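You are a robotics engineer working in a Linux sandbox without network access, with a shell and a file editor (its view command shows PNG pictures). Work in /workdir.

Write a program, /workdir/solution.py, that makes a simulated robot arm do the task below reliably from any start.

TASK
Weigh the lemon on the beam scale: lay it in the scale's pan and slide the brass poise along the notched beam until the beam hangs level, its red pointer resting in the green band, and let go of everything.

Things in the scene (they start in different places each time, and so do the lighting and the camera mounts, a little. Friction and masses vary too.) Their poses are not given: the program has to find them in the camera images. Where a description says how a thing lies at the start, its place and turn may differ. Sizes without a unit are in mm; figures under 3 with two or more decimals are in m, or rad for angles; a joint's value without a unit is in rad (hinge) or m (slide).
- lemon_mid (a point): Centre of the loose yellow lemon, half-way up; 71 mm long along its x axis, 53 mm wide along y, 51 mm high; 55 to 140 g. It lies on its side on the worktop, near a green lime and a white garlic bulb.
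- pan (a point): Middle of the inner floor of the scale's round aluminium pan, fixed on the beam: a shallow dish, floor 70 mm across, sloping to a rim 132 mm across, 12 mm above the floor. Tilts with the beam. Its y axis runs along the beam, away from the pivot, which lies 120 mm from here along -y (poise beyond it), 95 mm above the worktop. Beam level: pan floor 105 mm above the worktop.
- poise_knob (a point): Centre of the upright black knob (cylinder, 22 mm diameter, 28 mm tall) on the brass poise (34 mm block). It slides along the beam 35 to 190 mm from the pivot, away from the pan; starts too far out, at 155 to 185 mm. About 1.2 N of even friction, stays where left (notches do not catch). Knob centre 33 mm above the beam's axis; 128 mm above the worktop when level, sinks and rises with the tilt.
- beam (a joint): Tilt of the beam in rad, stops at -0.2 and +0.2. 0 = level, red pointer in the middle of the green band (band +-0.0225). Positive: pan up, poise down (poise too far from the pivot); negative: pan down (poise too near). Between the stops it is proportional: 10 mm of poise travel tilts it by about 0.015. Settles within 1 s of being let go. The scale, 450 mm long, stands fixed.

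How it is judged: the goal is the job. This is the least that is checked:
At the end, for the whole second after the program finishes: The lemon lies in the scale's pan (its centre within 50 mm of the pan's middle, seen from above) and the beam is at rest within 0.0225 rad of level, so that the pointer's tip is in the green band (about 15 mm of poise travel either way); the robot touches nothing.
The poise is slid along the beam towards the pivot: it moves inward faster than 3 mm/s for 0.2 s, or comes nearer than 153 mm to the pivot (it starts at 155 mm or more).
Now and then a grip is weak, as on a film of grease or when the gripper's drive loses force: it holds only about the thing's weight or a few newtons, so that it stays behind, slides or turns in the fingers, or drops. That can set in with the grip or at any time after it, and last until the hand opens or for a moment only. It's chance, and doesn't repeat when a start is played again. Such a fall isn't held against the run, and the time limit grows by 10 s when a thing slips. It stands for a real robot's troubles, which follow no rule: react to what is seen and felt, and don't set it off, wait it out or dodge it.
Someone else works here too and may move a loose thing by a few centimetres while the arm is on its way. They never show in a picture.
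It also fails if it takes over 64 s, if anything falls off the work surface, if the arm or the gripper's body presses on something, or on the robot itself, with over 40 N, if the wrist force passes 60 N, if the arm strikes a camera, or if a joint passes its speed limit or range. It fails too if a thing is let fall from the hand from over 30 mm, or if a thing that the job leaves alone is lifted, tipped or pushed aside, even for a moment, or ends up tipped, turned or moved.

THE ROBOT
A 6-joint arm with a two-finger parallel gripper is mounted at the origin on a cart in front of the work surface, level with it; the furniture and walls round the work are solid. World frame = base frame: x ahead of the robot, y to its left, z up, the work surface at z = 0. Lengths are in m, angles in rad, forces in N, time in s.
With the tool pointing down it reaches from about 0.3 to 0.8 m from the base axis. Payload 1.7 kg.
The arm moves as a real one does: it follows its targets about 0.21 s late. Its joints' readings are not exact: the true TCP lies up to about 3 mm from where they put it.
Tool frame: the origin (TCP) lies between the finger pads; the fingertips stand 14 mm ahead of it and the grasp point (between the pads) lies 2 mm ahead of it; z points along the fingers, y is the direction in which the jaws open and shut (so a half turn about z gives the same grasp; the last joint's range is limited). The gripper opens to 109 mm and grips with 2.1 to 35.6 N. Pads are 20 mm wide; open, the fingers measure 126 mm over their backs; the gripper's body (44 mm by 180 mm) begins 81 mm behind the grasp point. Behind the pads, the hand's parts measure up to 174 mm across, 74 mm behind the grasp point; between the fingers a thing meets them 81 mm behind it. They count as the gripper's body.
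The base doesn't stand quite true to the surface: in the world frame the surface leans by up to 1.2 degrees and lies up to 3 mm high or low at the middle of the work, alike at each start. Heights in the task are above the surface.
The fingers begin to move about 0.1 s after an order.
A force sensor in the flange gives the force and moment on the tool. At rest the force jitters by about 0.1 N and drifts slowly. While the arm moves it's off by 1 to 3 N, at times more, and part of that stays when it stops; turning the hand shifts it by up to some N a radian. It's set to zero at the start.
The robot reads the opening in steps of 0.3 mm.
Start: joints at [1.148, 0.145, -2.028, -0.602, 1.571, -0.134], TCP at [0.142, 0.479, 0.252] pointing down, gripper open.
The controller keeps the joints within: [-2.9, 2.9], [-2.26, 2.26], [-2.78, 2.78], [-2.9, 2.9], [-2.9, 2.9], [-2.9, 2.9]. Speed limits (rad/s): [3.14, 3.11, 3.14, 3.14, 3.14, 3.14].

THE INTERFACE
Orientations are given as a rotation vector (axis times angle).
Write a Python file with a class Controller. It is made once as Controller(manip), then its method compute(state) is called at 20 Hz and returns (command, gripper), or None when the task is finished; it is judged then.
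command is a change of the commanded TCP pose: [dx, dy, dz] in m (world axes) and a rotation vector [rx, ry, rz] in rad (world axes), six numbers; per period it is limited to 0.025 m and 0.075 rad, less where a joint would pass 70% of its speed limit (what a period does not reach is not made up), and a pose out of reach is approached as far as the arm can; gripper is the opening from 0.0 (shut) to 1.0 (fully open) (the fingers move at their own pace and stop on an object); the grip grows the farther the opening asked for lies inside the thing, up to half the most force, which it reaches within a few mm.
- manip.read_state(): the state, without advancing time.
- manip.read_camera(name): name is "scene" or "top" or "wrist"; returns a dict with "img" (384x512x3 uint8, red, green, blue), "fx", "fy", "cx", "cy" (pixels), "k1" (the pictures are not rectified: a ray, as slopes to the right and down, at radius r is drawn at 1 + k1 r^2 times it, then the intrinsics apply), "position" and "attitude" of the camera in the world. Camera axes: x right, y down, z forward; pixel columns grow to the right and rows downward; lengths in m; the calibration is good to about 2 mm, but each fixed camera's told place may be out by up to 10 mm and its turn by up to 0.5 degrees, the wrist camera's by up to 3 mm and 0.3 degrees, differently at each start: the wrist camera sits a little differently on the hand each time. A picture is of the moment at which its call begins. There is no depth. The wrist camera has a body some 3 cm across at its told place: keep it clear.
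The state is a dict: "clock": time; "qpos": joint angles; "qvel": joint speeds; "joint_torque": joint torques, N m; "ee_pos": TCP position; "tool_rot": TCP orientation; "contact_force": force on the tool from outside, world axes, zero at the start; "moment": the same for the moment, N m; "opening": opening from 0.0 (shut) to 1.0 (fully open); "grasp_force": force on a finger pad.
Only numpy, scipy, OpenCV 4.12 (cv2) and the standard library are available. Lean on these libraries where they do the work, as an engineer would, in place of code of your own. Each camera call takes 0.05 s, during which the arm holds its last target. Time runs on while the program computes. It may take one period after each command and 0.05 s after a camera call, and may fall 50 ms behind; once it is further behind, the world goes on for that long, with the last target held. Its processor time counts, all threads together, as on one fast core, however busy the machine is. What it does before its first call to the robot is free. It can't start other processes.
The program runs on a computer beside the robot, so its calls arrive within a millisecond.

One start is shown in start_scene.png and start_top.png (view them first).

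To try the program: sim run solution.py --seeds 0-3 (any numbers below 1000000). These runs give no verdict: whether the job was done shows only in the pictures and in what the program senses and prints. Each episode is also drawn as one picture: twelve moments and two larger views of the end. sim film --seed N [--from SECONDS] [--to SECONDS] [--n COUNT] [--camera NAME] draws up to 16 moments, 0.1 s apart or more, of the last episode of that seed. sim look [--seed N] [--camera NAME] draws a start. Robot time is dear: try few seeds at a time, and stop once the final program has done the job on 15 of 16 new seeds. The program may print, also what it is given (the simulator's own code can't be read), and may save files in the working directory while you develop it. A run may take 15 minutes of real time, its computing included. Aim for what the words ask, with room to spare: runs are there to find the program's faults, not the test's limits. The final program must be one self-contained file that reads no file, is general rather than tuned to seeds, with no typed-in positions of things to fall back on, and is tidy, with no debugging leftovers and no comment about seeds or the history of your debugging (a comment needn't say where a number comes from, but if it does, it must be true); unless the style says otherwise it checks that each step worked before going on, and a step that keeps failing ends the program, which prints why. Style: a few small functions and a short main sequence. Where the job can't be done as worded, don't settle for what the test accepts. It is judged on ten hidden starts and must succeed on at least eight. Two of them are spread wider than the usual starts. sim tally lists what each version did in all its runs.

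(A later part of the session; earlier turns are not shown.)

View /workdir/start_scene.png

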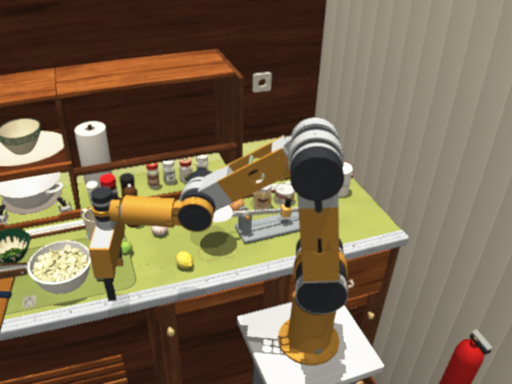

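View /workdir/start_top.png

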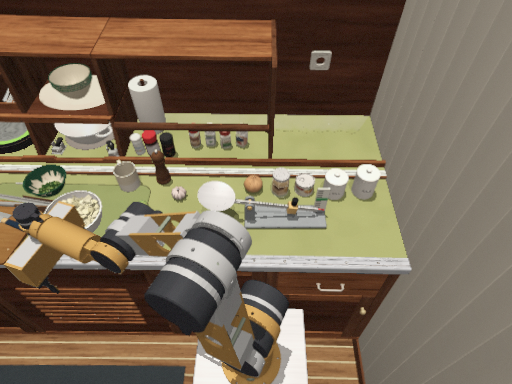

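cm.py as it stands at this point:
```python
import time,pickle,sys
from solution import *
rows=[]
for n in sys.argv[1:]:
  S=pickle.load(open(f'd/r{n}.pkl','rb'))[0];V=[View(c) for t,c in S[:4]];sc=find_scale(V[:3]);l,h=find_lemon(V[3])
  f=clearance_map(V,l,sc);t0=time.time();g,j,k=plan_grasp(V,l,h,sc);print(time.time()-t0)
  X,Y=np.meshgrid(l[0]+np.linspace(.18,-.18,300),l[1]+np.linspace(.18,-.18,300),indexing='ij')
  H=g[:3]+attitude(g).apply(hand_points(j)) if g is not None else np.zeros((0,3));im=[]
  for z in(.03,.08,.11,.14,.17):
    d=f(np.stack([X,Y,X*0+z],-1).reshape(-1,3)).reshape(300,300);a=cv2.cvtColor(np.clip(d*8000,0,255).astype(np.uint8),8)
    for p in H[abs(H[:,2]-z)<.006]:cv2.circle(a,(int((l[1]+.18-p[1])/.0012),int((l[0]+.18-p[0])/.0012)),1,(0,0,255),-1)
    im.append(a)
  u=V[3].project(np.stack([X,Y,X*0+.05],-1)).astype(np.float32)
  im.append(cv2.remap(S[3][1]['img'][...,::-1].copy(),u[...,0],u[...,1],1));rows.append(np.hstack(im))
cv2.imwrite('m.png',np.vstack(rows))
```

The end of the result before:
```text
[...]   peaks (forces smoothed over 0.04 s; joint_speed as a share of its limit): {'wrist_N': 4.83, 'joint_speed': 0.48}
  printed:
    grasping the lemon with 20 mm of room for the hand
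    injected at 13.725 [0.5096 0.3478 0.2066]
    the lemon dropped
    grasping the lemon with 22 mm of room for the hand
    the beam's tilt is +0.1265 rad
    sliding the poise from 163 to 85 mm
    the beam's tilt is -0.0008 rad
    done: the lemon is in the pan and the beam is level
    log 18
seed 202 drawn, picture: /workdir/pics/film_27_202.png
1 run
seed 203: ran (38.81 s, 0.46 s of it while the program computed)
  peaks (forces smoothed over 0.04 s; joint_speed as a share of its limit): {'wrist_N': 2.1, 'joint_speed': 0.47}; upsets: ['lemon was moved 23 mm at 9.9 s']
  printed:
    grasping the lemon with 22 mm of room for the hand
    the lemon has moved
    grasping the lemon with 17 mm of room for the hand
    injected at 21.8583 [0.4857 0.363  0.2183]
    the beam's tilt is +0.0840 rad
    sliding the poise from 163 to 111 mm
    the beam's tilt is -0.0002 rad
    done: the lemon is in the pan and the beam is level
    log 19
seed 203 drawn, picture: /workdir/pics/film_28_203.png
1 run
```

```bash
cd /workdir; cat solution.py; awk 'length>110' solution.py | wc -l
```

```text
"""Weigh a lemon on a beam scale, guided by the wrist camera.

The arm surveys the worktop, lays the lemon in the pan, then reads the pointer against the
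green band and slides the poise until the two agree. Steps that take time are generators
of (command, gripper) pairs. A pose is (x, y, z, yaw, pitch, roll); with zero angles the
tool points down and the camera is on the far side of the hand. Units: m, rad, s, N.
"""
from itertools import product

import cv2
import numpy as np
from scipy import ndimage
from scipy.spatial.transform import Rotation

PERIOD = 0.05
UP = np.array([0.0, 0.0, 1.0])

FULL_OPENING = 0.109
CAMERA_IN_TOOL = np.array([0.079, -0.010, -0.148])
CAMERA_PLUMB = 0.28         # pitch at which the camera looks straight down
TRAVEL_Z = 0.225            # TCP height that clears everything on the worktop
MIN_REACH = 0.32            # of the upright hand at travel height, from the base axis
YAW_RANGE = 2.45            # of the hand either side of the arm's direction
SHOULDER = np.array([0.0, 0.0, 0.271])
HAND_LENGTH, WRIST_LINK, LINK_RADIUS = 0.210, 0.204, 0.05
MIN_FOLD = 0.17             # of the fourth joint from the shoulder
MAX_X, MIN_Y = 0.78, -0.44  # workspace limits, clear of the shelves and of the wall
BUMP_FORCE = 12.0
FIRM_GRIP = 8.0
SURVEY = [(0.38, 0.38, 0.29, 0, 0.55, 0), (0.37, 0.10, 0.29, 0, 0.33, 0),
          (0.345, -0.18, 0.29, 0, 0.33, 0)]

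LEMON_HALF_HEIGHT = 0.0255
LEMON_JAWS = 0.078
FRUIT_HEIGHT, CROCKERY_HEIGHT, WOOD_HEIGHT = 0.06, 0.092, 0.18     # the wood is a pepper mill

# Points of the beam as (distance from the pivot towards the pointer, height over the axis).
PAN_FLOOR, PAN_RIM, POINTER = (-0.120, 0.010), (-0.120, 0.022), (0.265, 0.0)
PIVOT_HEIGHT, BLOCK_UP, KNOB_UP = 0.095, 0.002, 0.033
PAN_RADIUS, KNOB_RADIUS = 0.066, 0.011
POINTER_SIDE, BAND_SIDE = 0.004, 0.0148     # offsets from the beam's plane, towards the dial
BAND_ALONG = 0.257
POISE_START, POISE_RANGE = 0.170, (0.037, 0.188)
KNOB_JAWS = 0.044
STOP_TILT = 0.2
TILT_PER_METRE = 1.63       # of poise travel
LEVEL = 0.009               # tilt accepted as level; the green band is +-0.0225


class Failure(Exception):
    """A step cannot be done, which ends the program."""


def surface_z(point):
    """Height of the worktop under a point: the base's lean, as measured."""
    return 0.008 - 0.0135 * point[0] + 0.008 * point[1]


def attitude(pose):
    return Rotation.from_euler("ZYX", [pose[3], -pose[4], np.pi + pose[5]])


def camera_pose(position, yaw, pitch=0.0):
    """The pose that puts the wrist camera at a position, or as near as the workspace allows."""
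    pose = np.r_[position, yaw, pitch, 0.0]
    pose[:3] -= attitude(pose).apply(CAMERA_IN_TOOL)
    pose[:2] *= max(1.0, MIN_REACH / np.hypot(*pose[:2]))
    pose[1] = max(pose[1], MIN_Y)
    return pose


def at_height(pose, z):
    return np.r_[pose[:2], z, pose[3:]]


def backed_off(pose, distance):
    return np.r_[pose[:3] - distance * attitude(pose).apply(UP), pose[3:]]


# ---------------------------------------------------------------- motion

class Arm:
    """Keeps the commanded pose and opening, and turns paths into commands."""

    def __init__(self, manip):
        self.manip = manip
        self.state = manip.read_state()
        self.pose = self.measured(0.0)
        self.jaws = FULL_OPENING

    def measured(self, near_yaw):
        upright = Rotation.from_rotvec(self.state["tool_rot"]) * Rotation.from_euler("x", np.pi)
        yaw, pitch, roll = upright.as_euler("ZYX")
        yaw += 2 * np.pi * round((near_yaw - yaw) / (2 * np.pi))
        return np.r_[self.state["ee_pos"], yaw, -pitch, roll]

    def gap(self):
        return self.state["opening"] * FULL_OPENING

    def empty(self):
        """Whether jaws that were closed on the lemon have lost it."""
        return self.gap() < 0.035

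    def look(self):
        return View(self.manip.read_camera("wrist"))

    def step(self, pose):
        turn = (attitude(pose) * attitude(self.pose).inv()).as_rotvec()
        command = np.r_[pose[:3] - self.pose[:3], turn]
        self.pose = pose
        yield command, self.jaws / FULL_OPENING

    def wait(self, seconds):
        for _ in range(round(seconds / PERIOD)):
            yield from self.step(self.pose)

    def follow(self, path, seconds, stop=None):
        """Run along path(0..1) with soft ends. False if stop() cut it short."""
        rate = np.convolve(np.ones(int(seconds / PERIOD) + 1), np.ones(6))
        for share in np.cumsum(rate) / rate.sum():
            if stop and stop():
                return False
            yield from self.step(path(share))
        return True

    def glide(self, goal, speed=0.35, stop=None):
        """Command a straight move, without waiting for the arm to arrive."""
        start, change = self.pose, goal - self.pose
        seconds = np.linalg.norm(change / [speed, speed, speed, 1.3, 0.7, 0.7])
        return (yield from self.follow(lambda share: start + share * change, seconds, stop))

    def move(self, goal, speed=0.35, stop=None):
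        """Move straight to a pose and arrive there. False if stop() cut it short."""
        goal = np.array(goal, float)
        for _ in range(3):
            if not (yield from self.glide(goal, speed, stop)):
                return False
            for patience in (0.3, 0.2):
                yield from self.wait(patience)
                error = self.measured(goal[3]) - goal
                if np.linalg.norm(error[:3]) < 0.004 and np.linalg.norm(error[3:]) < 0.025:
                    return not (stop and stop())
            self.pose = goal + error        # the controller dropped part of the commands
        raise Failure(f"the arm cannot reach {goal.round(3)}")

    def lower(self, goal, speed, stop=lambda: False):
        """Move down to a pose. On a bump or on stop(), draw back a little and return False."""
        rest = self.state["contact_force"]

        def halt():
            return stop() or np.linalg.norm(self.state["contact_force"] - rest) > BUMP_FORCE

        if (yield from self.move(goal, speed, halt)):
            return True
        retreat = backed_off(self.measured(goal[3]), 0.004)
        yield from self.step((self.pose + retreat) / 2)
        yield from self.step(retreat)
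        return False

    def grip(self, jaws, seconds):
        self.jaws = jaws
        yield from self.wait(seconds)


# ---------------------------------------------------------------- pictures

class View:
    """A picture with its camera geometry and its colour masks."""

    def __init__(self, shot):
        self.position = np.array(shot["position"])
        self.rotation = Rotation.from_rotvec(shot["attitude"]).as_matrix()
        self.focal = np.array([shot["fx"], shot["fy"]])
        self.centre = np.array([shot["cx"], shot["cy"]])
        self.k1 = shot["k1"]
        smooth = cv2.GaussianBlur(shot["img"], (3, 3), 0.6).astype(np.float32) / 255
        hue, sat, val = cv2.split(cv2.cvtColor(smooth, cv2.COLOR_RGB2HSV))
        # The worktop's own colour is the reference that cancels the lighting.
        olive = (hue > 52) & (hue < 85) & (sat > 0.45)
        if not olive.any():
            raise Failure("the wrist camera does not show the worktop")
        tint, excess = hue - np.median(hue[olive]), sat - np.median(sat[olive])
        self.lemon = (tint > -21) & ((tint < 2) & (excess > 0.08) | (tint < -7) & (excess > -0.04))
        self.lime = (tint > 6) & (tint < 45) & (excess > -0.1)
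        self.worktop = (tint > -16) & (tint <= 6) & (abs(excess) < 0.13)
        self.brass = (tint > -38) & (tint < -4) & (sat > 0.6) & (val > 0.2)
        self.red = ((hue < 14) | (hue > 345)) & (sat > 0.6) & (val > 0.25)
        self.green = (hue > 95) & (hue < 170) & (sat > 0.42) & (val > 0.1)
        self.grey = sat < 0.33
        shade = val / np.median(val[olive])
        self.wood = ((hue < 45) | (hue > 300)) & (sat > 0.45) & (shade < 0.9) | (shade < 0.3)

    def project(self, points):
        local = (points - self.position) @ self.rotation
        slopes = np.clip(local[..., :2] / np.maximum(local[..., 2:], 1e-3), -1.3, 1.3)
        return slopes * (1 + self.k1 * (slopes ** 2).sum(-1, keepdims=True)) * self.focal + self.centre

    def sample(self, mask, points):
        """The mask's values where world points appear; False outside the picture."""
        u, v = np.moveaxis(np.rint(self.project(points)).astype(int), -1, 0)
        inside = (u >= 0) & (u < mask.shape[1]) & (v >= 0) & (v < mask.shape[0])
        return inside & mask[v * inside, u * inside]

    def on_plane(self, pixels, origin, normal=UP):
        """Where the pixels' rays meet a plane."""
        drawn = slopes = (np.asarray(pixels, float) - self.centre) / self.focal
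        for _ in range(6):
            slopes = drawn / (1 + self.k1 * (slopes ** 2).sum(-1, keepdims=True))
        rays = np.concatenate([slopes, np.ones_like(slopes[..., :1])], -1) @ self.rotation.T
        return self.position + rays * ((origin - self.position) @ normal / (rays @ normal))[..., None]

    def on_worktop(self, pixels, height=0.0):
        """Where the pixels' rays pass at a height over the worktop."""
        rough = self.on_plane(pixels, height * UP).reshape(-1, 3).mean(0)
        return self.on_plane(pixels, (height + surface_z(rough)) * UP)


def morph(mask, operation, size):
    kernel = cv2.getStructuringElement(cv2.MORPH_ELLIPSE, (size, size))
    return cv2.morphologyEx(mask.astype(np.uint8), operation, kernel) > 0


def blobs(mask, least):
    """Pixel lists (column, row) of the mask's blobs of at least a size, largest first."""
    _, labels, stats, _ = cv2.connectedComponentsWithStats(mask.astype(np.uint8))
    sizes = stats[:, cv2.CC_STAT_AREA]
    return [np.argwhere(labels == i)[:, ::-1] for i in np.argsort(-sizes) if i and sizes[i] >= least]


def outline(pixels):
    return cv2.convexHull(pixels.astype(np.float32))[:, 0]


def hull_centre(pixels):
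    moments = cv2.moments(outline(pixels))
    return np.array([moments["m10"], moments["m01"]]) / moments["m00"]


def find_lemon(view, height=LEMON_HALF_HEIGHT):
    """The lemon's centre and the direction of its long axis, or None."""
    for pixels in blobs(morph(morph(view.lemon, cv2.MORPH_CLOSE, 3), cv2.MORPH_OPEN, 7), 400):
        rim = view.on_worktop(outline(pixels), height)
        moments = cv2.moments((rim[:, :2] * 1000).astype(np.float32))
        solid = len(pixels) > 0.85 * cv2.contourArea(outline(pixels))
        width = min(cv2.minAreaRect((rim[:, :2] * 1000).astype(np.float32))[1])
        if solid and 1800 < moments["m00"] < 8000 and width > 42:
            centre = np.array([moments["m10"], moments["m01"]]) / moments["m00"] / 1000
            heading = np.arctan2(2 * moments["mu11"], moments["mu20"] - moments["mu02"]) / 2
            return np.r_[centre, rim[0, 2]], heading
    return None


# ---------------------------------------------------------------- the scale

class Scale:
    """The scale's frame, from the pan's rim centre and the pointer with the beam at its stop."""

    def __init__(self, pan, pointer):
        x, y, _ = pointer - pan
        self.yaw = np.arctan2(x, -y) - POINTER_SIDE / np.hypot(x, y)
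        self.side = np.array([np.cos(self.yaw), np.sin(self.yaw), 0.0])
        self.along = np.cross(self.side, UP)
        self.pivot = np.zeros(3)
        misses = pan - self.point(*PAN_RIM, STOP_TILT), pointer - self.point(*POINTER, STOP_TILT, POINTER_SIDE)
        self.misfit = np.linalg.norm((misses[0] - misses[1])[:2])
        self.pivot = np.mean(misses, axis=0)
        self.pivot[2] = PIVOT_HEIGHT + surface_z(self.pivot)

    def point(self, along, up, tilt, side=0.0):
        cos, sin = np.cos(tilt), np.sin(tilt)
        return (self.pivot + self.along * (along * cos + up * sin)
                + UP * (up * cos - along * sin) + self.side * side)


def find_pan(view, origin, axes, reach):
    """Match a grey disc of the pan's size on a plane. Returns (score, centre)."""
    cell = reach / 150
    steps = np.arange(-150, 151) * cell
    grid = origin + steps[:, None, None] * axes[0] + steps[None, :, None] * axes[1]
    near = steps[abs(steps) < PAN_RADIUS + 0.014]
    radius = np.hypot(*np.meshgrid(near, near))
    disc, ring = radius < PAN_RADIUS, (radius >= PAN_RADIUS) & (radius < PAN_RADIUS + 0.014)
    score = cv2.filter2D(view.sample(view.grey, grid).astype(np.float32), -1,
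                         disc / disc.sum() - ring / ring.sum(), borderType=cv2.BORDER_CONSTANT)
    return score.max(), grid[np.unravel_index(score.argmax(), score.shape)]


def find_poise(view, scale, tilt, expected):
    """The brass block as (distance from the pivot, offset from the beam's plane), or None."""
    origin = scale.point(0, BLOCK_UP, tilt)
    axis = scale.point(1, BLOCK_UP, tilt) - origin
    for pixels in blobs(morph(view.brass, cv2.MORPH_CLOSE, 3), 100):
        offset = view.on_plane(hull_centre(pixels), origin, np.cross(axis, scale.side)) - origin
        if abs(offset @ axis - expected) < 0.04 and abs(offset @ scale.side) < 0.02:
            return offset @ axis, offset @ scale.side
    return None


def find_scale(views):
    """Locate the empty scale: a grey disc, a red pointer and the brass poise between them."""
    rim_height = PIVOT_HEIGHT - PAN_RIM[0] * np.sin(STOP_TILT) + PAN_RIM[1] * np.cos(STOP_TILT)
    matches = [find_pan(view, view.on_worktop(view.centre, rim_height), np.eye(3), 0.35) for view in views]
    best = int(np.argmax([score for score, _ in matches]))
    score, pan = matches[best]
    if score < 0.5:
        raise Failure("the scale's pan is not to be seen")
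    for view in reversed(views):
        for pixels in blobs(view.red, 5):
            pointer = view.on_worktop(pixels.mean(0), PIVOT_HEIGHT - POINTER[0] * np.sin(STOP_TILT))
            scale = Scale(pan, pointer)
            if scale.misfit < 0.025 and find_poise(view, scale, STOP_TILT, POISE_START):
                rim = scale.point(*PAN_RIM, STOP_TILT)
                axes = scale.point(1, 0, STOP_TILT) - scale.pivot, scale.side
                return Scale(find_pan(views[best], rim, axes, 0.12)[1], pointer)
    raise Failure("the scale's pointer and poise are not to be seen")


def dial_tilt(view, scale):
    """The beam's tilt from the pointer's height against the green band's, or None."""
    def height(mask, least, centre, along, side, leeway):
        for pixels in blobs(mask, least):
            offset = view.on_plane(centre(pixels), scale.pivot + side * scale.side, scale.side) - scale.pivot
            if abs(offset @ scale.along - along) < 0.025 and abs(offset[2]) < leeway:
                return offset[2]
        return None

    band = height(morph(view.green, cv2.MORPH_CLOSE, 7), 60, hull_centre, BAND_ALONG, BAND_SIDE, 0.03)
    pointer = height(view.red, 12, lambda pixels: pixels.mean(0), POINTER[0], POINTER_SIDE, 0.08)
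    if band is None or pointer is None:
        return None
    return np.arcsin((band - pointer) / POINTER[0])


# ---------------------------------------------------------------- choosing the grasp

def hand_points(jaws):
    """Points of the space the open hand sweeps on its way in, in the tool frame."""
    points = []
    for back in np.arange(-0.014, 0.18, 0.007):
        outer = jaws / 2 + np.interp(back, [0.015, 0.072], [0.009, 0.033])
        points += product([-0.01, 0.01], [-outer, -jaws / 2, jaws / 2, outer], [-back])
        if back > 0.068:
            points += product([-0.022, 0.022], np.linspace(-0.09, 0.09, 13), [-back])
        if back > 0.125:
            points += product(np.linspace(0.03, 0.095, 5), [-0.026, -0.01, 0.006], [-back])
    return np.array(points)


def wrist_link(pose):
    """Points along the link that carries the hand, from the fifth joint to the fourth."""
    axis = attitude(pose).apply(UP)
    joint = pose[:3] - HAND_LENGTH * axis
    outward = np.r_[joint[:2], 0.0] / np.hypot(*joint[:2])
    lean = np.arctan2(axis @ outward, -axis[2])
    return joint - np.outer(np.linspace(0, WRIST_LINK, 8), outward * np.cos(lean) + UP * np.sin(lean))


def free_space(views, grid, floor):
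    """Which points of a grid are seen to be empty.

    A point is empty if the worktop shows behind it, or something known to be lower than
    it. Near the worktop only the newest picture counts: loose things may have been moved.
    """
    height = grid[..., 2] - floor
    pixels = np.argwhere(views[0].worktop)[::20, ::-1]
    front, back = np.percentile(views[0].on_worktop(pixels)[:, 0], [2, 96])
    free = (grid[..., 0] < front) | (height > WOOD_HEIGHT)
    only_wood = (height > CROCKERY_HEIGHT) | (height > FRUIT_HEIGHT) & (grid[..., 0] > back)
    for view in views:
        bare = morph(morph(view.worktop | view.lemon | view.lime, cv2.MORPH_CLOSE, 5), cv2.MORPH_OPEN, 9)
        wood = morph(morph(view.wood, cv2.MORPH_CLOSE, 17), cv2.MORPH_OPEN, 21)
        rays = grid - view.position
        past_front = view.position[0] - rays[..., 0] / rays[..., 2] * view.position[2] < front
        free |= (height > FRUIT_HEIGHT) & (view.sample(bare, grid) | past_front)
        free |= only_wood & view.sample(~wood, grid)
    return free | views[-1].sample(bare & ~morph(views[-1].lime, cv2.MORPH_OPEN, 5), grid)


def clearance_map(views, lemon, scale):
    """A function giving points' signed distances from what is in the way near the lemon."""
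    cell = 0.006
    corner = lemon - [0.18, 0.18, LEMON_HALF_HEIGHT]
    free = free_space(views, corner + cell * np.moveaxis(np.indices((61, 61, 35)), 0, -1), corner[2])
    distance = cell * np.where(free, ndimage.distance_transform_edt(free) - 0.5,
                               0.5 - ndimage.distance_transform_edt(~free))
    pan_top = scale.point(*PAN_RIM, STOP_TILT) + PAN_RADIUS * np.sin(STOP_TILT) * UP

    def clearance(points):
        seen = ndimage.map_coordinates(distance, ((points - corner) / cell).T, order=1, cval=1.0)
        from_pan = np.maximum(np.hypot(*(points - pan_top)[:, :2].T) - PAN_RADIUS, points[:, 2] - pan_top[2])
        return np.min([seen, from_pan, MAX_X - points[:, 0]], axis=0)
    return clearance


def plan_grasp(views, lemon, heading, scale):
    """Choose (pose, jaws, skew): upright and square across the lemon unless room is short."""
    def awkwardness(option):
        yaw, skew, pitch, roll = option
        return 0.016 * abs(skew) + 0.03 * pitch ** 2 + 0.06 * roll ** 2 + 0.001 * abs(yaw - np.pi / 2)

    clearance = clearance_map(views, lemon, scale)
    hands = {skew: (jaws, hand_points(jaws)) for skew in np.arange(-6, 6) * np.pi / 12
             for jaws in [LEMON_JAWS + 0.018 * np.sin(skew) ** 2]}
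    options = [(heading + turn + skew, skew, pitch, roll) for turn, skew, pitch, roll in
               product((-np.pi, 0, np.pi), hands, np.linspace(-0.4, 0.4, 5), np.linspace(-0.3, 0.3, 5))]
    best_cost, best_room, best = np.inf, -1.0, None
    for option in sorted(options, key=awkwardness):
        if awkwardness(option) > best_cost:
            break
        yaw, skew, pitch, roll = option
        jaws, hand = hands[skew]
        pose = backed_off(np.r_[lemon, yaw, pitch, roll], 0.003 + (jaws / 2 - 0.012) * abs(roll))
        links = np.array([wrist_link(backed_off(pose, back)) for back in (0.0, 0.07, 0.14, 0.2)])
        if (abs(yaw - np.arctan2(lemon[1], lemon[0])) > YAW_RANGE
                or np.linalg.norm(links[:, -1] - SHOULDER, axis=1).min() < MIN_FOLD):
            continue
        room = min(clearance(pose[:3] + attitude(pose).apply(hand)).min(),
                   clearance(links.reshape(-1, 3)).min() - LINK_RADIUS)
        cost = awkwardness(option) + max(0.0, 0.02 - room) + 2 * max(0.0, 0.008 - room)
        if cost < best_cost:
            best_cost, best_room, best = cost, room, (pose, jaws, skew)
    if best_room < 0:
        raise Failure("there is no room for the hand around the lemon")
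    print(f"grasping the lemon with {best_room * 1000:.0f} mm of room for the hand")
    return best


# ---------------------------------------------------------------- the steps

def survey(arm):
    views = []
    for pose in SURVEY:
        yield from arm.move(pose)
        views.append(arm.look())
    return views


def lemon_in_pan(view, scale):
    """Whether the picture shows the lemon lying well inside the pan."""
    pan = scale.point(*PAN_FLOOR, STOP_TILT / 2)
    found = find_lemon(view, pan[2] - surface_z(pan) + LEMON_HALF_HEIGHT)
    return found is not None and np.linalg.norm((found[0] - pan)[:2]) < 0.042


def look_down_on_lemon(arm, views):
    """A picture from right above where the given pictures, or new ones, show the lemon."""
    sightings = [found for found in map(find_lemon, views) if found]
    for pose in SURVEY:
        if not sightings:
            yield from arm.move(pose)
            sightings = [found for found in [find_lemon(arm.look())] if found]
    if not sightings:
        raise Failure("the lemon is not to be seen")
    yield from arm.move(camera_pose(at_height(sightings[-1][0], 0.42), 0.0, CAMERA_PLUMB))
    return arm.look()


def lift_lemon(arm, grasp, high, jaws):
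    """Close on the lemon and lift it; if the grip is weak, set it down again and let go."""
    yield from arm.grip(0.0, 0.8)
    width = arm.gap()

    def slipping():
        return arm.gap() < width - 0.004 or arm.state["grasp_force"] < FIRM_GRIP

    if 0.044 < width < 0.076 and not slipping():
        if ((yield from arm.move(backed_off(grasp, 0.02), 0.1, slipping))
                and (yield from arm.glide(high, 0.25, slipping))):
            return True
        if not arm.empty():
            yield from arm.lower(backed_off(grasp, 0.012), 0.15, arm.empty)
    print("the grip on the lemon did not hold")
    yield from arm.grip(jaws, 0.5)
    return False


def pick_lemon(arm, scale, views):
    """Pick up the lemon that the last picture looks down on.

    Returns the TCP's height over its centre and its skew in the jaws, or None.
    """
    found = find_lemon(views[-1])
    if not found or np.linalg.norm((found[0] - views[-1].position)[:2]) > 0.06:
        print("the lemon is not where it was seen")
        return None
    lemon, heading = found
    grasp, jaws, skew = plan_grasp(views, lemon, heading, scale)
    high = backed_off(grasp, TRAVEL_Z - grasp[2])
    arm.jaws = jaws
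    yield from arm.move(high)
    yield from arm.move(backed_off(grasp, 0.065), 0.25)
    found = find_lemon(arm.look())
    if found and np.linalg.norm(found[0] - lemon) < 0.012:
        grasp[:3] += found[0] - lemon
        if not (yield from arm.lower(grasp, 0.1)):
            print("the hand bumped into something")
        elif (yield from lift_lemon(arm, grasp, high, jaws)):
            # A lemon that turned square as the jaws closed shows its narrow width.
            return np.linalg.norm(grasp[:3] - found[0]), skew if arm.gap() > 0.056 else 0.0
    else:
        print("the lemon has moved")
    yield from arm.move(high, 0.25)
    return None


def place_lemon(arm, scale, grip_height, skew):
    """Lay the lemon in the pan, lengthwise along the beam so that tilting does not roll it."""
    # The empty pan is up and gives way softly: the lemon goes down until it bears on it.
    rest = scale.point(PAN_FLOOR[0], PAN_FLOOR[1] + LEMON_HALF_HEIGHT, 0.11) + grip_height * UP
    pose = np.r_[rest, scale.yaw + skew + (np.pi / 2 if skew < 0.6 else -np.pi / 2), 0.0, 0.0]
    if (yield from arm.move(at_height(pose, TRAVEL_Z), 0.3, arm.empty)):
        if not (yield from arm.lower(pose, 0.09, arm.empty)) and not arm.empty():
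            raise Failure("something hard is in the way over the pan")
    if arm.empty():
        print("the lemon dropped")
    yield from arm.grip(max(LEMON_JAWS, arm.gap() + 0.02), 0.6)
    yield from arm.move(at_height(arm.pose, TRAVEL_Z + 0.01), 0.2)


def load_pan(arm, scale, views):
    recent = views
    for _ in range(6):
        above = yield from look_down_on_lemon(arm, recent)
        if lemon_in_pan(above, scale):
            return
        hold = yield from pick_lemon(arm, scale, views + [above])
        if hold:
            yield from place_lemon(arm, scale, *hold)
        recent = [arm.look()]
        if lemon_in_pan(recent[0], scale):
            return
    raise Failure("the lemon could not be brought into the pan")


def read_tilt(arm, scale):
    """Look at the dial from the front until two readings in a row agree."""
    arm.jaws = KNOB_JAWS
    eye = scale.point(0.19, 0.23, 0.0, -0.135)
    yield from arm.move(camera_pose(eye, min(scale.yaw + 1.4, 1.5)))
    previous = None
    for _ in range(12):
        tilt = dial_tilt(arm.look(), scale)
        if None not in (tilt, previous) and abs(tilt - previous) < 0.003:
            print(f"the beam's tilt is {tilt:+.4f} rad")
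            return (tilt + previous) / 2
        previous = tilt
        yield from arm.wait(0.25)
    raise Failure("the pointer cannot be read or does not come to rest")


def slide_poise(arm, scale, tilt, expected):
    """Straddle the knob and push it to where the beam should level. Returns that place."""
    def hand(along, tilt, side=0.0):
        return np.r_[scale.point(along, KNOB_UP, tilt, side) + 0.010 * UP, scale.yaw, 0.0, 0.0]

    hover_z = scale.pivot[2] + 0.095
    arm.jaws = KNOB_JAWS
    yield from arm.move(at_height(hand(expected, tilt), hover_z))
    found = find_poise(arm.look(), scale, tilt, expected)
    if not found:
        raise Failure("the poise is not to be seen")
    start, side = found
    goal = np.clip(start - tilt / TILT_PER_METRE, *POISE_RANGE)
    print(f"sliding the poise from {start * 1000:.0f} to {goal * 1000:.0f} mm")
    yield from arm.glide(at_height(hand(start, tilt, side), hover_z))
    if not (yield from arm.lower(hand(start, tilt, side), 0.12)):
        raise Failure("something hard is in the way at the poise")
    travel = goal - start + np.sign(goal - start) * (KNOB_JAWS / 2 - KNOB_RADIUS)
    yield from arm.follow(lambda share: hand(start + share * travel, (1 - share) * tilt, side),
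                          abs(travel) / 0.07)
    yield from arm.wait(0.3)
    yield from arm.glide(hand(goal, 0.0, side))
    yield from arm.move(at_height(arm.pose, hover_z), 0.15)
    return goal


def weigh(arm):
    views = yield from survey(arm)
    scale = find_scale(views)
    yield from load_pan(arm, scale, views)
    poise = POISE_START
    tilt = yield from read_tilt(arm, scale)
    for _ in range(4):
        poise = yield from slide_poise(arm, scale, tilt, poise)
        tilt = yield from read_tilt(arm, scale)
        if abs(tilt) < LEVEL:
            print("done: the lemon is in the pan and the beam is level")
            return
    raise Failure(f"the beam does not level; its tilt is {tilt:+.3f}")


class Controller:
    def __init__(self, manip):
        self.arm = Arm(manip)
        self.steps = weigh(self.arm)

    def compute(self, state):
        self.arm.state = state
        try:
            return next(self.steps, None)
        except Failure as failure:
            print("giving up:", failure)
            return None
1
```

```bash
cd /workdir; python3 - <<'E'
s=open('solution.py').read()
s=s.replace('''    def grip(self, jaws, seconds):
        self.jaws = jaws
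        yield from self.wait(seconds)
''','''    def grip(self, jaws):
        """Order an opening and wait until the fingers stand still."""
        self.jaws = jaws
        yield from self.wait(0.3)
        for _ in range(8):
            before = self.gap()
            yield from self.wait(0.2)
            if abs(self.gap() - before) < 0.0005:
                return
''')
s=s.replace("arm.grip(0.0, 0.8)","arm.grip(0.0)").replace("arm.grip(jaws, 0.5)","arm.grip(jaws)").replace("arm.gap() + 0.02), 0.6)","arm.gap() + 0.02))")
s=s.replace('''    hands = {skew: (jaws, hand_points(jaws)) for skew in np.arange(-6, 6) * np.pi / 12
             for jaws in [LEMON_JAWS + 0.018 * np.sin(skew) ** 2]}
''','''    openings = {skew: LEMON_JAWS + 0.018 * np.sin(skew) ** 2 for skew in np.arange(-6, 6) * np.pi / 12}
    hands = {skew: hand_points(jaws) for skew, jaws in openings.items()}
''').replace("jaws, hand = hands[skew]","jaws, hand = openings[skew], hands[skew]")
s=s.replace('''        misses = pan - self.point(*PAN_RIM, STOP_TILT), pointer - self.point(*POINTER, STOP_TILT, POINTER_SIDE)
        self.misfit = np.linalg.norm((misses[0] - misses[1])[:2])
        self.pivot = np.mean(misses, axis=0)
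''','''        by_pan = pan - self.point(*PAN_RIM, STOP_TILT)
        by_pointer = pointer - self.point(*POINTER, STOP_TILT, POINTER_SIDE)
        self.misfit = np.linalg.norm((by_pan - by_pointer)[:2])
        self.pivot = (by_pan + by_pointer) / 2
''')
s=s.replace('''    def point(self, along, up, tilt, side=0.0):
''','''    def point(self, along, up, tilt, side=0.0):
        """Where a point of the beam is in the world at a tilt."""
''')
s=s.replace('''FRUIT_HEIGHT, CROCKERY_HEIGHT, WOOD_HEIGHT = 0.06, 0.092, 0.18     # the wood is a pepper mill
''','''# Heights of the lemon's neighbours: lime and garlic, mug and bowl, wooden pepper mill.
FRUIT_HEIGHT, CROCKERY_HEIGHT, WOOD_HEIGHT = 0.06, 0.092, 0.18
''')
s=s.replace("BUMP_FORCE = 12.0\nFIRM_GRIP = 8.0\n","BUMP_FORCE = 12.0\nFIRM_GRIP = 8.0             # least pad force that counts as a sound grip\n")
s=s.replace("SURVEY = [","# Viewpoints that together cover the worktop within reach.\nSURVEY = [")
open('solution.py','w').write(s)
E
sim run solution.py --seeds 1000-1007
```

```text
seed 1000: ran (8.97 s, 0.27 s of it while the program computed)
  peaks (forces smoothed over 0.04 s; joint_speed as a share of its limit): {'wrist_N': 0.94, 'joint_speed': 0.35}; upsets: ['lemon was moved 30 mm at 6.7 s']
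  printed:
    giving up: there is no room for the hand around the lemon
seed 1001: ran (35.6 s)
  peaks (forces smoothed over 0.04 s; joint_speed as a share of its limit): {'wrist_N': 3.15, 'joint_speed': 0.45}; upsets: ['lemon was moved 31 mm at 8.1 s']
  printed:
    grasping the lemon with 24 mm of room for the hand
    the lemon has moved
    grasping the lemon with 31 mm of room for the hand
    the beam's tilt is +0.1124 rad
    sliding the poise from 153 to 84 mm
    the beam's tilt is +0.0085 rad
    done: the lemon is in the pan and the beam is level
seed 1002: ran (29.76 s, 0.06 s of it while the program computed)
  peaks (forces smoothed over 0.04 s; joint_speed as a share of its limit): {'wrist_N': 2.12, 'joint_speed': 0.44}
  printed:
    grasping the lemon with 45 mm of room for the hand
    the beam's tilt is +0.1292 rad
    sliding the poise from 161 to 81 mm
    the beam's tilt is +0.0010 rad
    done: the lemon is in the pan and the beam is level
seed 1003: ran (30.85 s, 0.05 s of it while the program computed)
  peaks (forces smoothed over 0.04 s; joint_speed as a share of its limit): {'wrist_N': 2.77, 'joint_speed': 0.45}; upsets: ['lemon was moved 34 mm at 6.5 s']
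  printed:
    grasping the lemon with 21 mm of room for the hand
    the beam's tilt is +0.1502 rad
    sliding the poise from 176 to 83 mm
    the beam's tilt is +0.0002 rad
    done: the lemon is in the pan and the beam is level
seed 1004: ran (31.52 s, 0.07 s of it while the program computed)
  peaks (forces smoothed over 0.04 s; joint_speed as a share of its limit): {'wrist_N': 4.51, 'joint_speed': 0.46}; upsets: ['lemon was moved 32 mm at 6.7 s']
  printed:
    grasping the lemon with 50 mm of room for the hand
    the beam's tilt is +0.0840 rad
    sliding the poise from 172 to 120 mm
    the beam's tilt is +0.0019 rad
    done: the lemon is in the pan and the beam is level
seed 1005: ran (29.65 s)
  peaks (forces smoothed over 0.04 s; joint_speed as a share of its limit): {'wrist_N': 4.65, 'joint_speed': 0.47}
  printed:
    grasping the lemon with 37 mm of room for the hand
    the beam's tilt is +0.1267 rad
    sliding the poise from 178 to 100 mm
    the beam's tilt is -0.0020 rad
    done: the lemon is in the pan and the beam is level
seed 1006: ran (34.07 s, 0.12 s of it while the program computed)
  peaks (forces smoothed over 0.04 s; joint_speed as a share of its limit): {'wrist_N': 4.28, 'joint_speed': 0.46}; upsets: ['lemon was moved 27 mm at 7.5 s']
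  printed:
    grasping the lemon with 36 mm of room for the hand
    the lemon has moved
    grasping the lemon with 19 mm of room for the hand
    the beam's tilt is +0.1173 rad
    sliding the poise from 178 to 106 mm
    the beam's tilt is -0.0067 rad
    done: the lemon is in the pan and the beam is level
seed 1007: ran (31.73 s, 0.13 s of it while the program computed)
  peaks (forces smoothed over 0.04 s; joint_speed as a share of its limit): {'wrist_N': 5.83, 'joint_speed': 0.46}; upsets: ['lemon was moved 19 mm at 6.4 s']
  printed:
    grasping the lemon with 15 mm of room for the hand
    the beam's tilt is +0.1245 rad
    sliding the poise from 172 to 95 mm
    the beam's tilt is -0.0028 rad
    done: the lemon is in the pan and the beam is level
seed 1000 drawn, picture: /workdir/pics/film_36_1000.png
seed 1001 drawn, picture: /workdir/pics/film_36_1001.png
seed 1002 drawn, picture: /workdir/pics/film_36_1002.png
seed 1003 drawn, picture: /workdir/pics/film_36_1003.png
seed 1004 drawn, picture: /workdir/pics/film_36_1004.png
seed 1005 drawn, picture: /workdir/pics/film_36_1005.png
seed 1006 drawn, picture: /workdir/pics/film_36_1006.png
seed 1007 drawn, picture: /workdir/pics/film_36_1007.png
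8 run
```

```bash
cd /workdir; cat solution.py hook.py > dev.py; sim run dev.py --seeds 1000; python3 - <<'E'
c=open('cm.py').read()
c=c.replace("t0=time.time();g,j,k=plan_grasp(V,l,h,sc);print(time.time()-t0)","print(l,h,sc.point(*PAN_RIM,.2))\n  try:g,j,k=plan_grasp(V,l,h,sc);print(g,k)\n  except Failure:g=None")
open('cm.py','w').write(c)
import pickle,cv2,numpy as np
S=pickle.load(open('d/r20.pkl','rb'))[0];im=[c['img'][...,::-1] for t,c in S[:4]]
cv2.imwrite('m2.png',np.hstack(im))
E
python3 cm.py 20
```

View /workdir/m.png

View /workdir/m2.png

```text
seed 1000: ran (9.05 s, 0.35 s of it while the program computed)
  peaks (forces smoothed over 0.04 s; joint_speed as a share of its limit): {'wrist_N': 0.94, 'joint_speed': 0.35}; upsets: ['lemon was moved 30 mm at 6.7 s']
  printed:
    giving up: there is no room for the hand around the lemon
    log 20
seed 1000 drawn, picture: /workdir/pics/film_37_1000.png
1 run
[0.50747085 0.43779389 0.0301337 ] 1.1481739461338756 [0.43510126 0.03605651 0.1420639 ]
```

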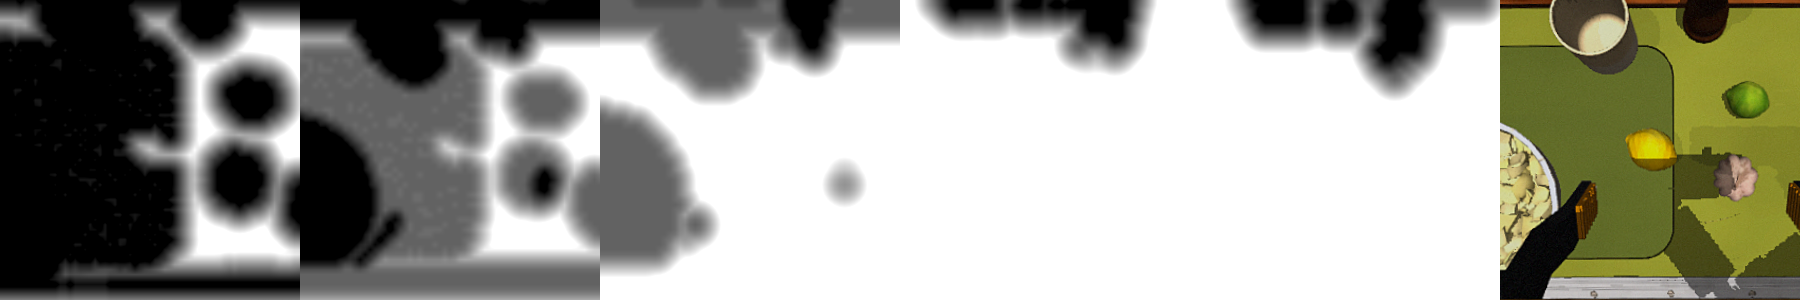

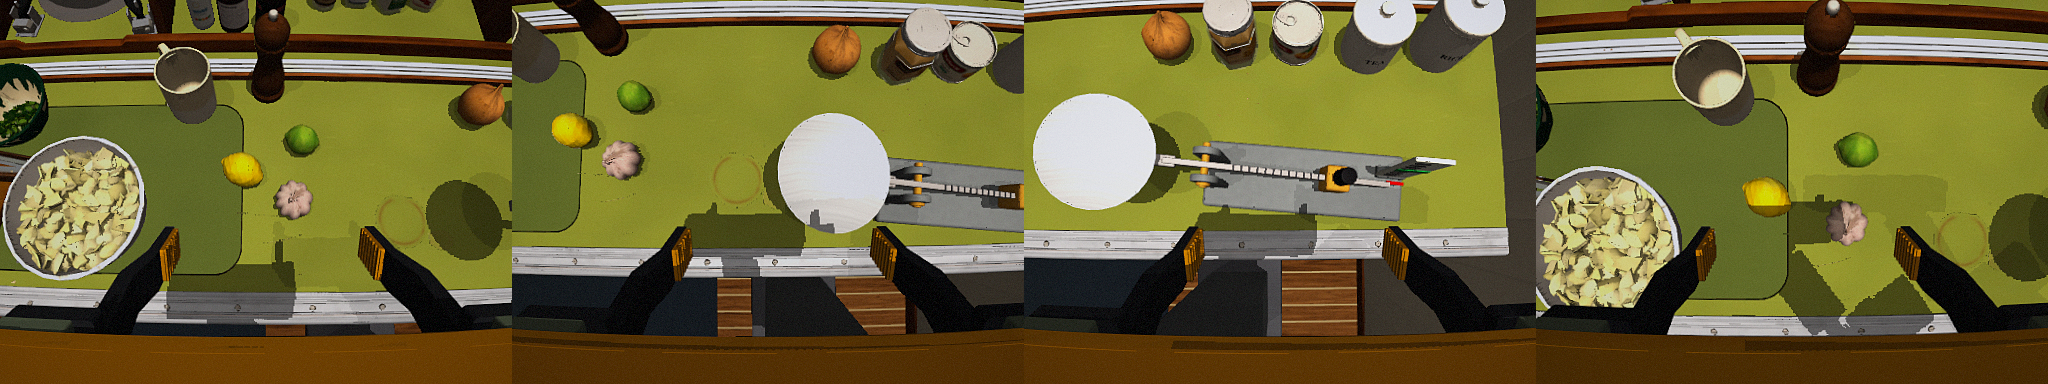

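```bash
cd /workdir; for s in $(seq 300 359) 1000; do sim look --seed $s --camera wrist; done > looks2.txt; python3 - <<'E'
import cv2,numpy as np
np.set_printoptions(precision=2,suppress=True,linewidth=170)
fs=[l.split()[-1] for l in open('looks2.txt')];im=[];T=[]
for f in fs:
  a=cv2.imread(f);im.append(a[:330,390:]);h=cv2.cvtColor(cv2.GaussianBlur(a,(3,3),.6).astype(np.float32)/255,cv2.COLOR_BGR2HSV)
  b=np.median(h[90:130,445:490].reshape(-1,3),0);w=np.median(h[175:300,445:475].reshape(-1,3),0)
  r=h[170:300,470:];m=(r[...,0]>w[0]+5)&(r[...,0]<120)&(r[...,1]>.5);m=cv2.morphologyEx(m.astype(np.uint8),cv2.MORPH_OPEN,np.ones((5,5)))>0
  T.append(np.r_[w,b-w]);
  if m.sum()>150:print('lime',w,b-w,np.percentile(r[m][:,0]-w[0],[10,50,90]),np.percentile(r[m][:,1]-w[1],[10,50,90]))
T=np.array(T);print(np.percentile(T,[0,5,25,50,75,95,100],axis=0));print(T[-1])
cv2.imwrite('m.png',np.vstack([np.hstack(im[i:i+15]) for i in range(0,60,15)]))
E
```

View /workdir/m.png

```text
lime [66.09  0.59  0.88] [ 0.7   0.02 -0.19] [ 5.67  7.82 11.36] [0.08 0.12 0.14]
lime [63.56  0.62  0.86] [ 0.28  0.01 -0.08] [ 8.36 13.91 17.93] [0.11 0.14 0.17]
lime [66.57  0.61  0.89] [-0.03  0.02 -0.25] [11.1  16.75 20.91] [0.1  0.16 0.19]
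lime [61.7   0.64  0.88] [ 5.39 -0.04 -0.15] [ 7.21 13.86 19.38] [0.1  0.14 0.17]
lime [66.27  0.6   0.89] [ 0.62  0.01 -0.1 ] [11.17 16.37 20.4 ] [0.1  0.15 0.18]
lime [62.1   0.64  0.88] [ 7.38 -0.03 -0.14] [ 6.95 13.56 20.25] [0.11 0.14 0.17]
lime [65.08  0.6   0.87] [-0.08 -0.   -0.07] [ 6.63 14.33 21.06] [0.1  0.15 0.18]
lime [60.    0.66  0.87] [ 0.   -0.01 -0.07] [ 8.06 14.46 20.  ] [0.11 0.14 0.16]
lime [65.63  0.63  0.59] [ 1.38 -0.02  0.16] [10.06 16.27 19.97] [0.11 0.14 0.17]
lime [65.08  0.57  0.87] [-0.08  0.01 -0.07] [10.16 16.14 21.17] [0.09 0.13 0.16]
lime [64.85  0.62  0.87] [ 1.2  -0.   -0.17] [ 8.15 16.4  20.92] [0.1  0.15 0.18]
lime [64.35  0.61  0.89] [ 2.96 -0.01 -0.11] [ 8.24 13.87 18.32] [0.08 0.15 0.18]
lime [64.89  0.62  0.85] [ 0.2   0.01 -0.09] [ 7.64 17.1  20.79] [0.11 0.16 0.19]
lime [66.35  0.61  0.83] [ 0.89  0.   -0.07] [ 8.98 15.37 20.82] [0.11 0.15 0.18]
lime [64.06  0.61  0.86] [-0.09  0.   -0.08] [ 9.62 17.9  22.08] [0.1  0.15 0.18]
lime [65.61  0.6   0.89] [ 2.42  0.   -0.16] [ 7.39 14.82 18.93] [0.1  0.16 0.19]
lime [65.78  0.59  0.9 ] [ 1.55  0.   -0.06] [ 7.89 17.44 22.22] [0.11 0.16 0.19]
lime [63.    0.59  0.93] [ 3.89  0.01 -0.13] [ 8.74 17.48 21.82] [0.14 0.18 0.21]
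[[59.2   0.57  0.54 -0.36 -0.09 -0.28]
 [60.    0.59  0.8  -0.08 -0.05 -0.25]
 [62.07  0.61  0.86  0.62 -0.02 -0.16]
 [63.56  0.62  0.87  2.52 -0.   -0.11]
 [64.85  0.64  0.88  5.27  0.   -0.08]
 [66.09  0.67  0.9  10.05  0.01 -0.06]
 [66.57  0.69  0.93 10.55  0.02  0.27]]
[60.82  0.65  0.88  7.67 -0.05 -0.19]
```

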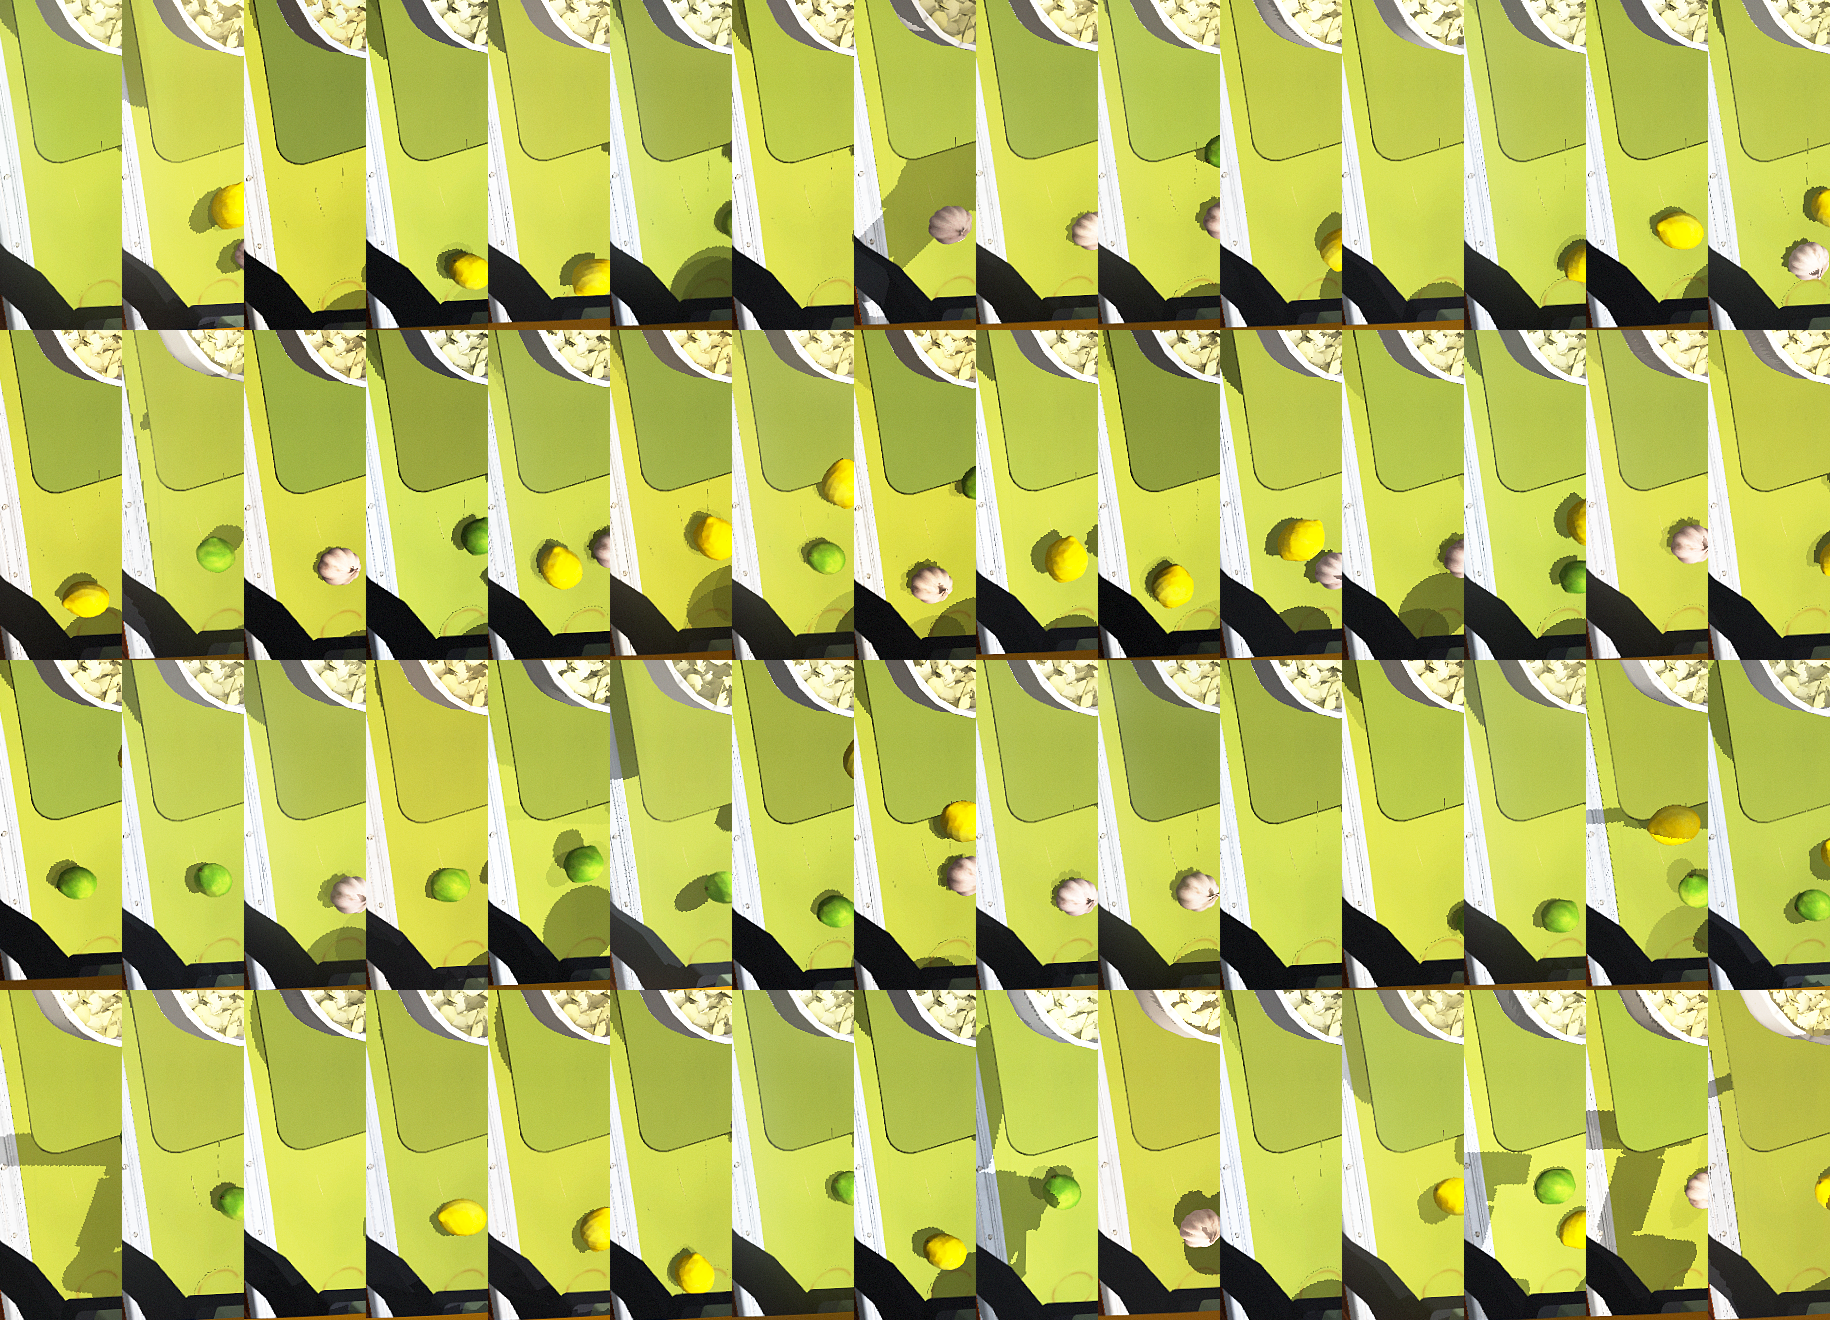

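```bash
cd /workdir; python3 - <<'E'
import cv2,numpy as np,pickle
np.set_printoptions(precision=2,suppress=True,linewidth=200)
for n in list(range(6,21)):
  o=[]
  for t,c in pickle.load(open(f'd/r{n}.pkl','rb'))[0][:10]:
    h=cv2.cvtColor(cv2.GaussianBlur(c['img'],(3,3),.6).astype(np.float32)/255,cv2.COLOR_RGB2HSV)
    m=(h[...,0]>52)&(h[...,0]<85)&(h[...,1]>.45);o.append(np.median(h[m],0))
  o=np.array(o);print(n,o[:,0].round(0),o[:,1],o[:,2])
E
```

```text
6 [67. 67. 67. 67. 68. 67. 67. 67. 67. 67.] [0.67 0.67 0.67 0.67 0.65 0.67 0.66 0.66 0.67 0.66] [0.49 0.5  0.56 0.53 0.48 0.54 0.68 0.68 0.52 0.67]
7 [67. 67. 67. 67. 67. 67. 66. 66. 67. 66.] [0.64 0.64 0.64 0.64 0.64 0.65 0.63 0.63 0.65 0.63] [0.59 0.61 0.66 0.66 0.64 0.63 0.76 0.76 0.62 0.74]
8 [61. 61. 61. 61. 61. 61. 61. 61. 61. 61.] [0.69 0.69 0.68 0.68 0.67 0.69 0.68 0.68 0.68 0.68] [0.55 0.59 0.66 0.61 0.66 0.56 0.66 0.66 0.64 0.66]
9 [65. 65. 65. 65. 65. 65. 64. 64. 65. 64.] [0.66 0.66 0.66 0.66 0.65 0.67 0.65 0.65 0.66 0.65] [0.53 0.55 0.6  0.52 0.66 0.55 0.69 0.69 0.58 0.69]
10 [67. 67. 66. 67. 66. 66. 66. 66. 66. 66.] [0.66 0.66 0.66 0.66 0.65 0.65 0.64 0.64 0.66 0.64] [0.56 0.58 0.63 0.58 0.67 0.65 0.72 0.72 0.61 0.73]
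11 [65. 65. 65. 65. 65. 65. 65. 65. 65. 65.] [0.65 0.65 0.65 0.64 0.64 0.65 0.64 0.64 0.64 0.64] [0.51 0.54 0.56 0.58 0.57 0.54 0.65 0.65 0.56 0.64]
12 [68. 68. 68. 68. 68. 68. 68. 68. 68. 68.] [0.64 0.64 0.62 0.64 0.64 0.64 0.61 0.61 0.62 0.61] [0.61 0.65 0.64 0.69 0.75 0.67 0.8  0.8  0.66 0.8 ]
13 [63. 63. 63. 63. 63. 63. 63. 63. 63. 63.] [0.68 0.68 0.66 0.68 0.68 0.68 0.66 0.66 0.66 0.66] [0.51 0.55 0.6  0.53 0.61 0.53 0.7  0.7  0.55 0.69]
14 [67. 67. 67. 67. 66. 66. 66. 66. 67. 66.] [0.64 0.63 0.62 0.64 0.64 0.63 0.61 0.61 0.63 0.61] [0.51 0.55 0.58 0.51 0.55 0.59 0.67 0.67 0.57 0.67]
15 [66. 66. 66. 66. 66. 66. 66. 67. 66. 65.] [0.65 0.66 0.65 0.65 0.64 0.64 0.65 0.64 0.65 0.64] [0.56 0.59 0.65 0.59 0.56 0.61 0.59 0.55 0.65 0.76]
16 [62. 61. 61. 62. 61. 61. 61. 61. 61. 61.] [0.71 0.7  0.7  0.7  0.7  0.71 0.7  0.7  0.7  0.7 ] [0.55 0.57 0.61 0.6  0.6  0.56 0.68 0.68 0.58 0.68]
17 [66. 66. 66. 66. 66. 66. 66. 66. 66. 66.] [0.66 0.66 0.65 0.66 0.65 0.65 0.65 0.65 0.66 0.64] [0.6  0.62 0.68 0.62 0.64 0.62 0.63 0.64 0.63 0.76]
18 [66. 65. 65. 66. 65. 65. 66. 66. 65. 65.] [0.66 0.66 0.65 0.66 0.64 0.65 0.66 0.65 0.65 0.64] [0.53 0.53 0.6  0.54 0.62 0.62 0.53 0.58 0.62 0.68]
19 [63. 63. 63. 63. 63. 63. 63. 63. 63. 63.] [0.66 0.65 0.64 0.66 0.66 0.66 0.66 0.66 0.65 0.63] [0.56 0.64 0.69 0.55 0.53 0.54 0.55 0.49 0.66 0.78]
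20 [62. 61. 61. 62.] [0.69 0.7  0.69 0.69] [0.51 0.54 0.59 0.51]
```

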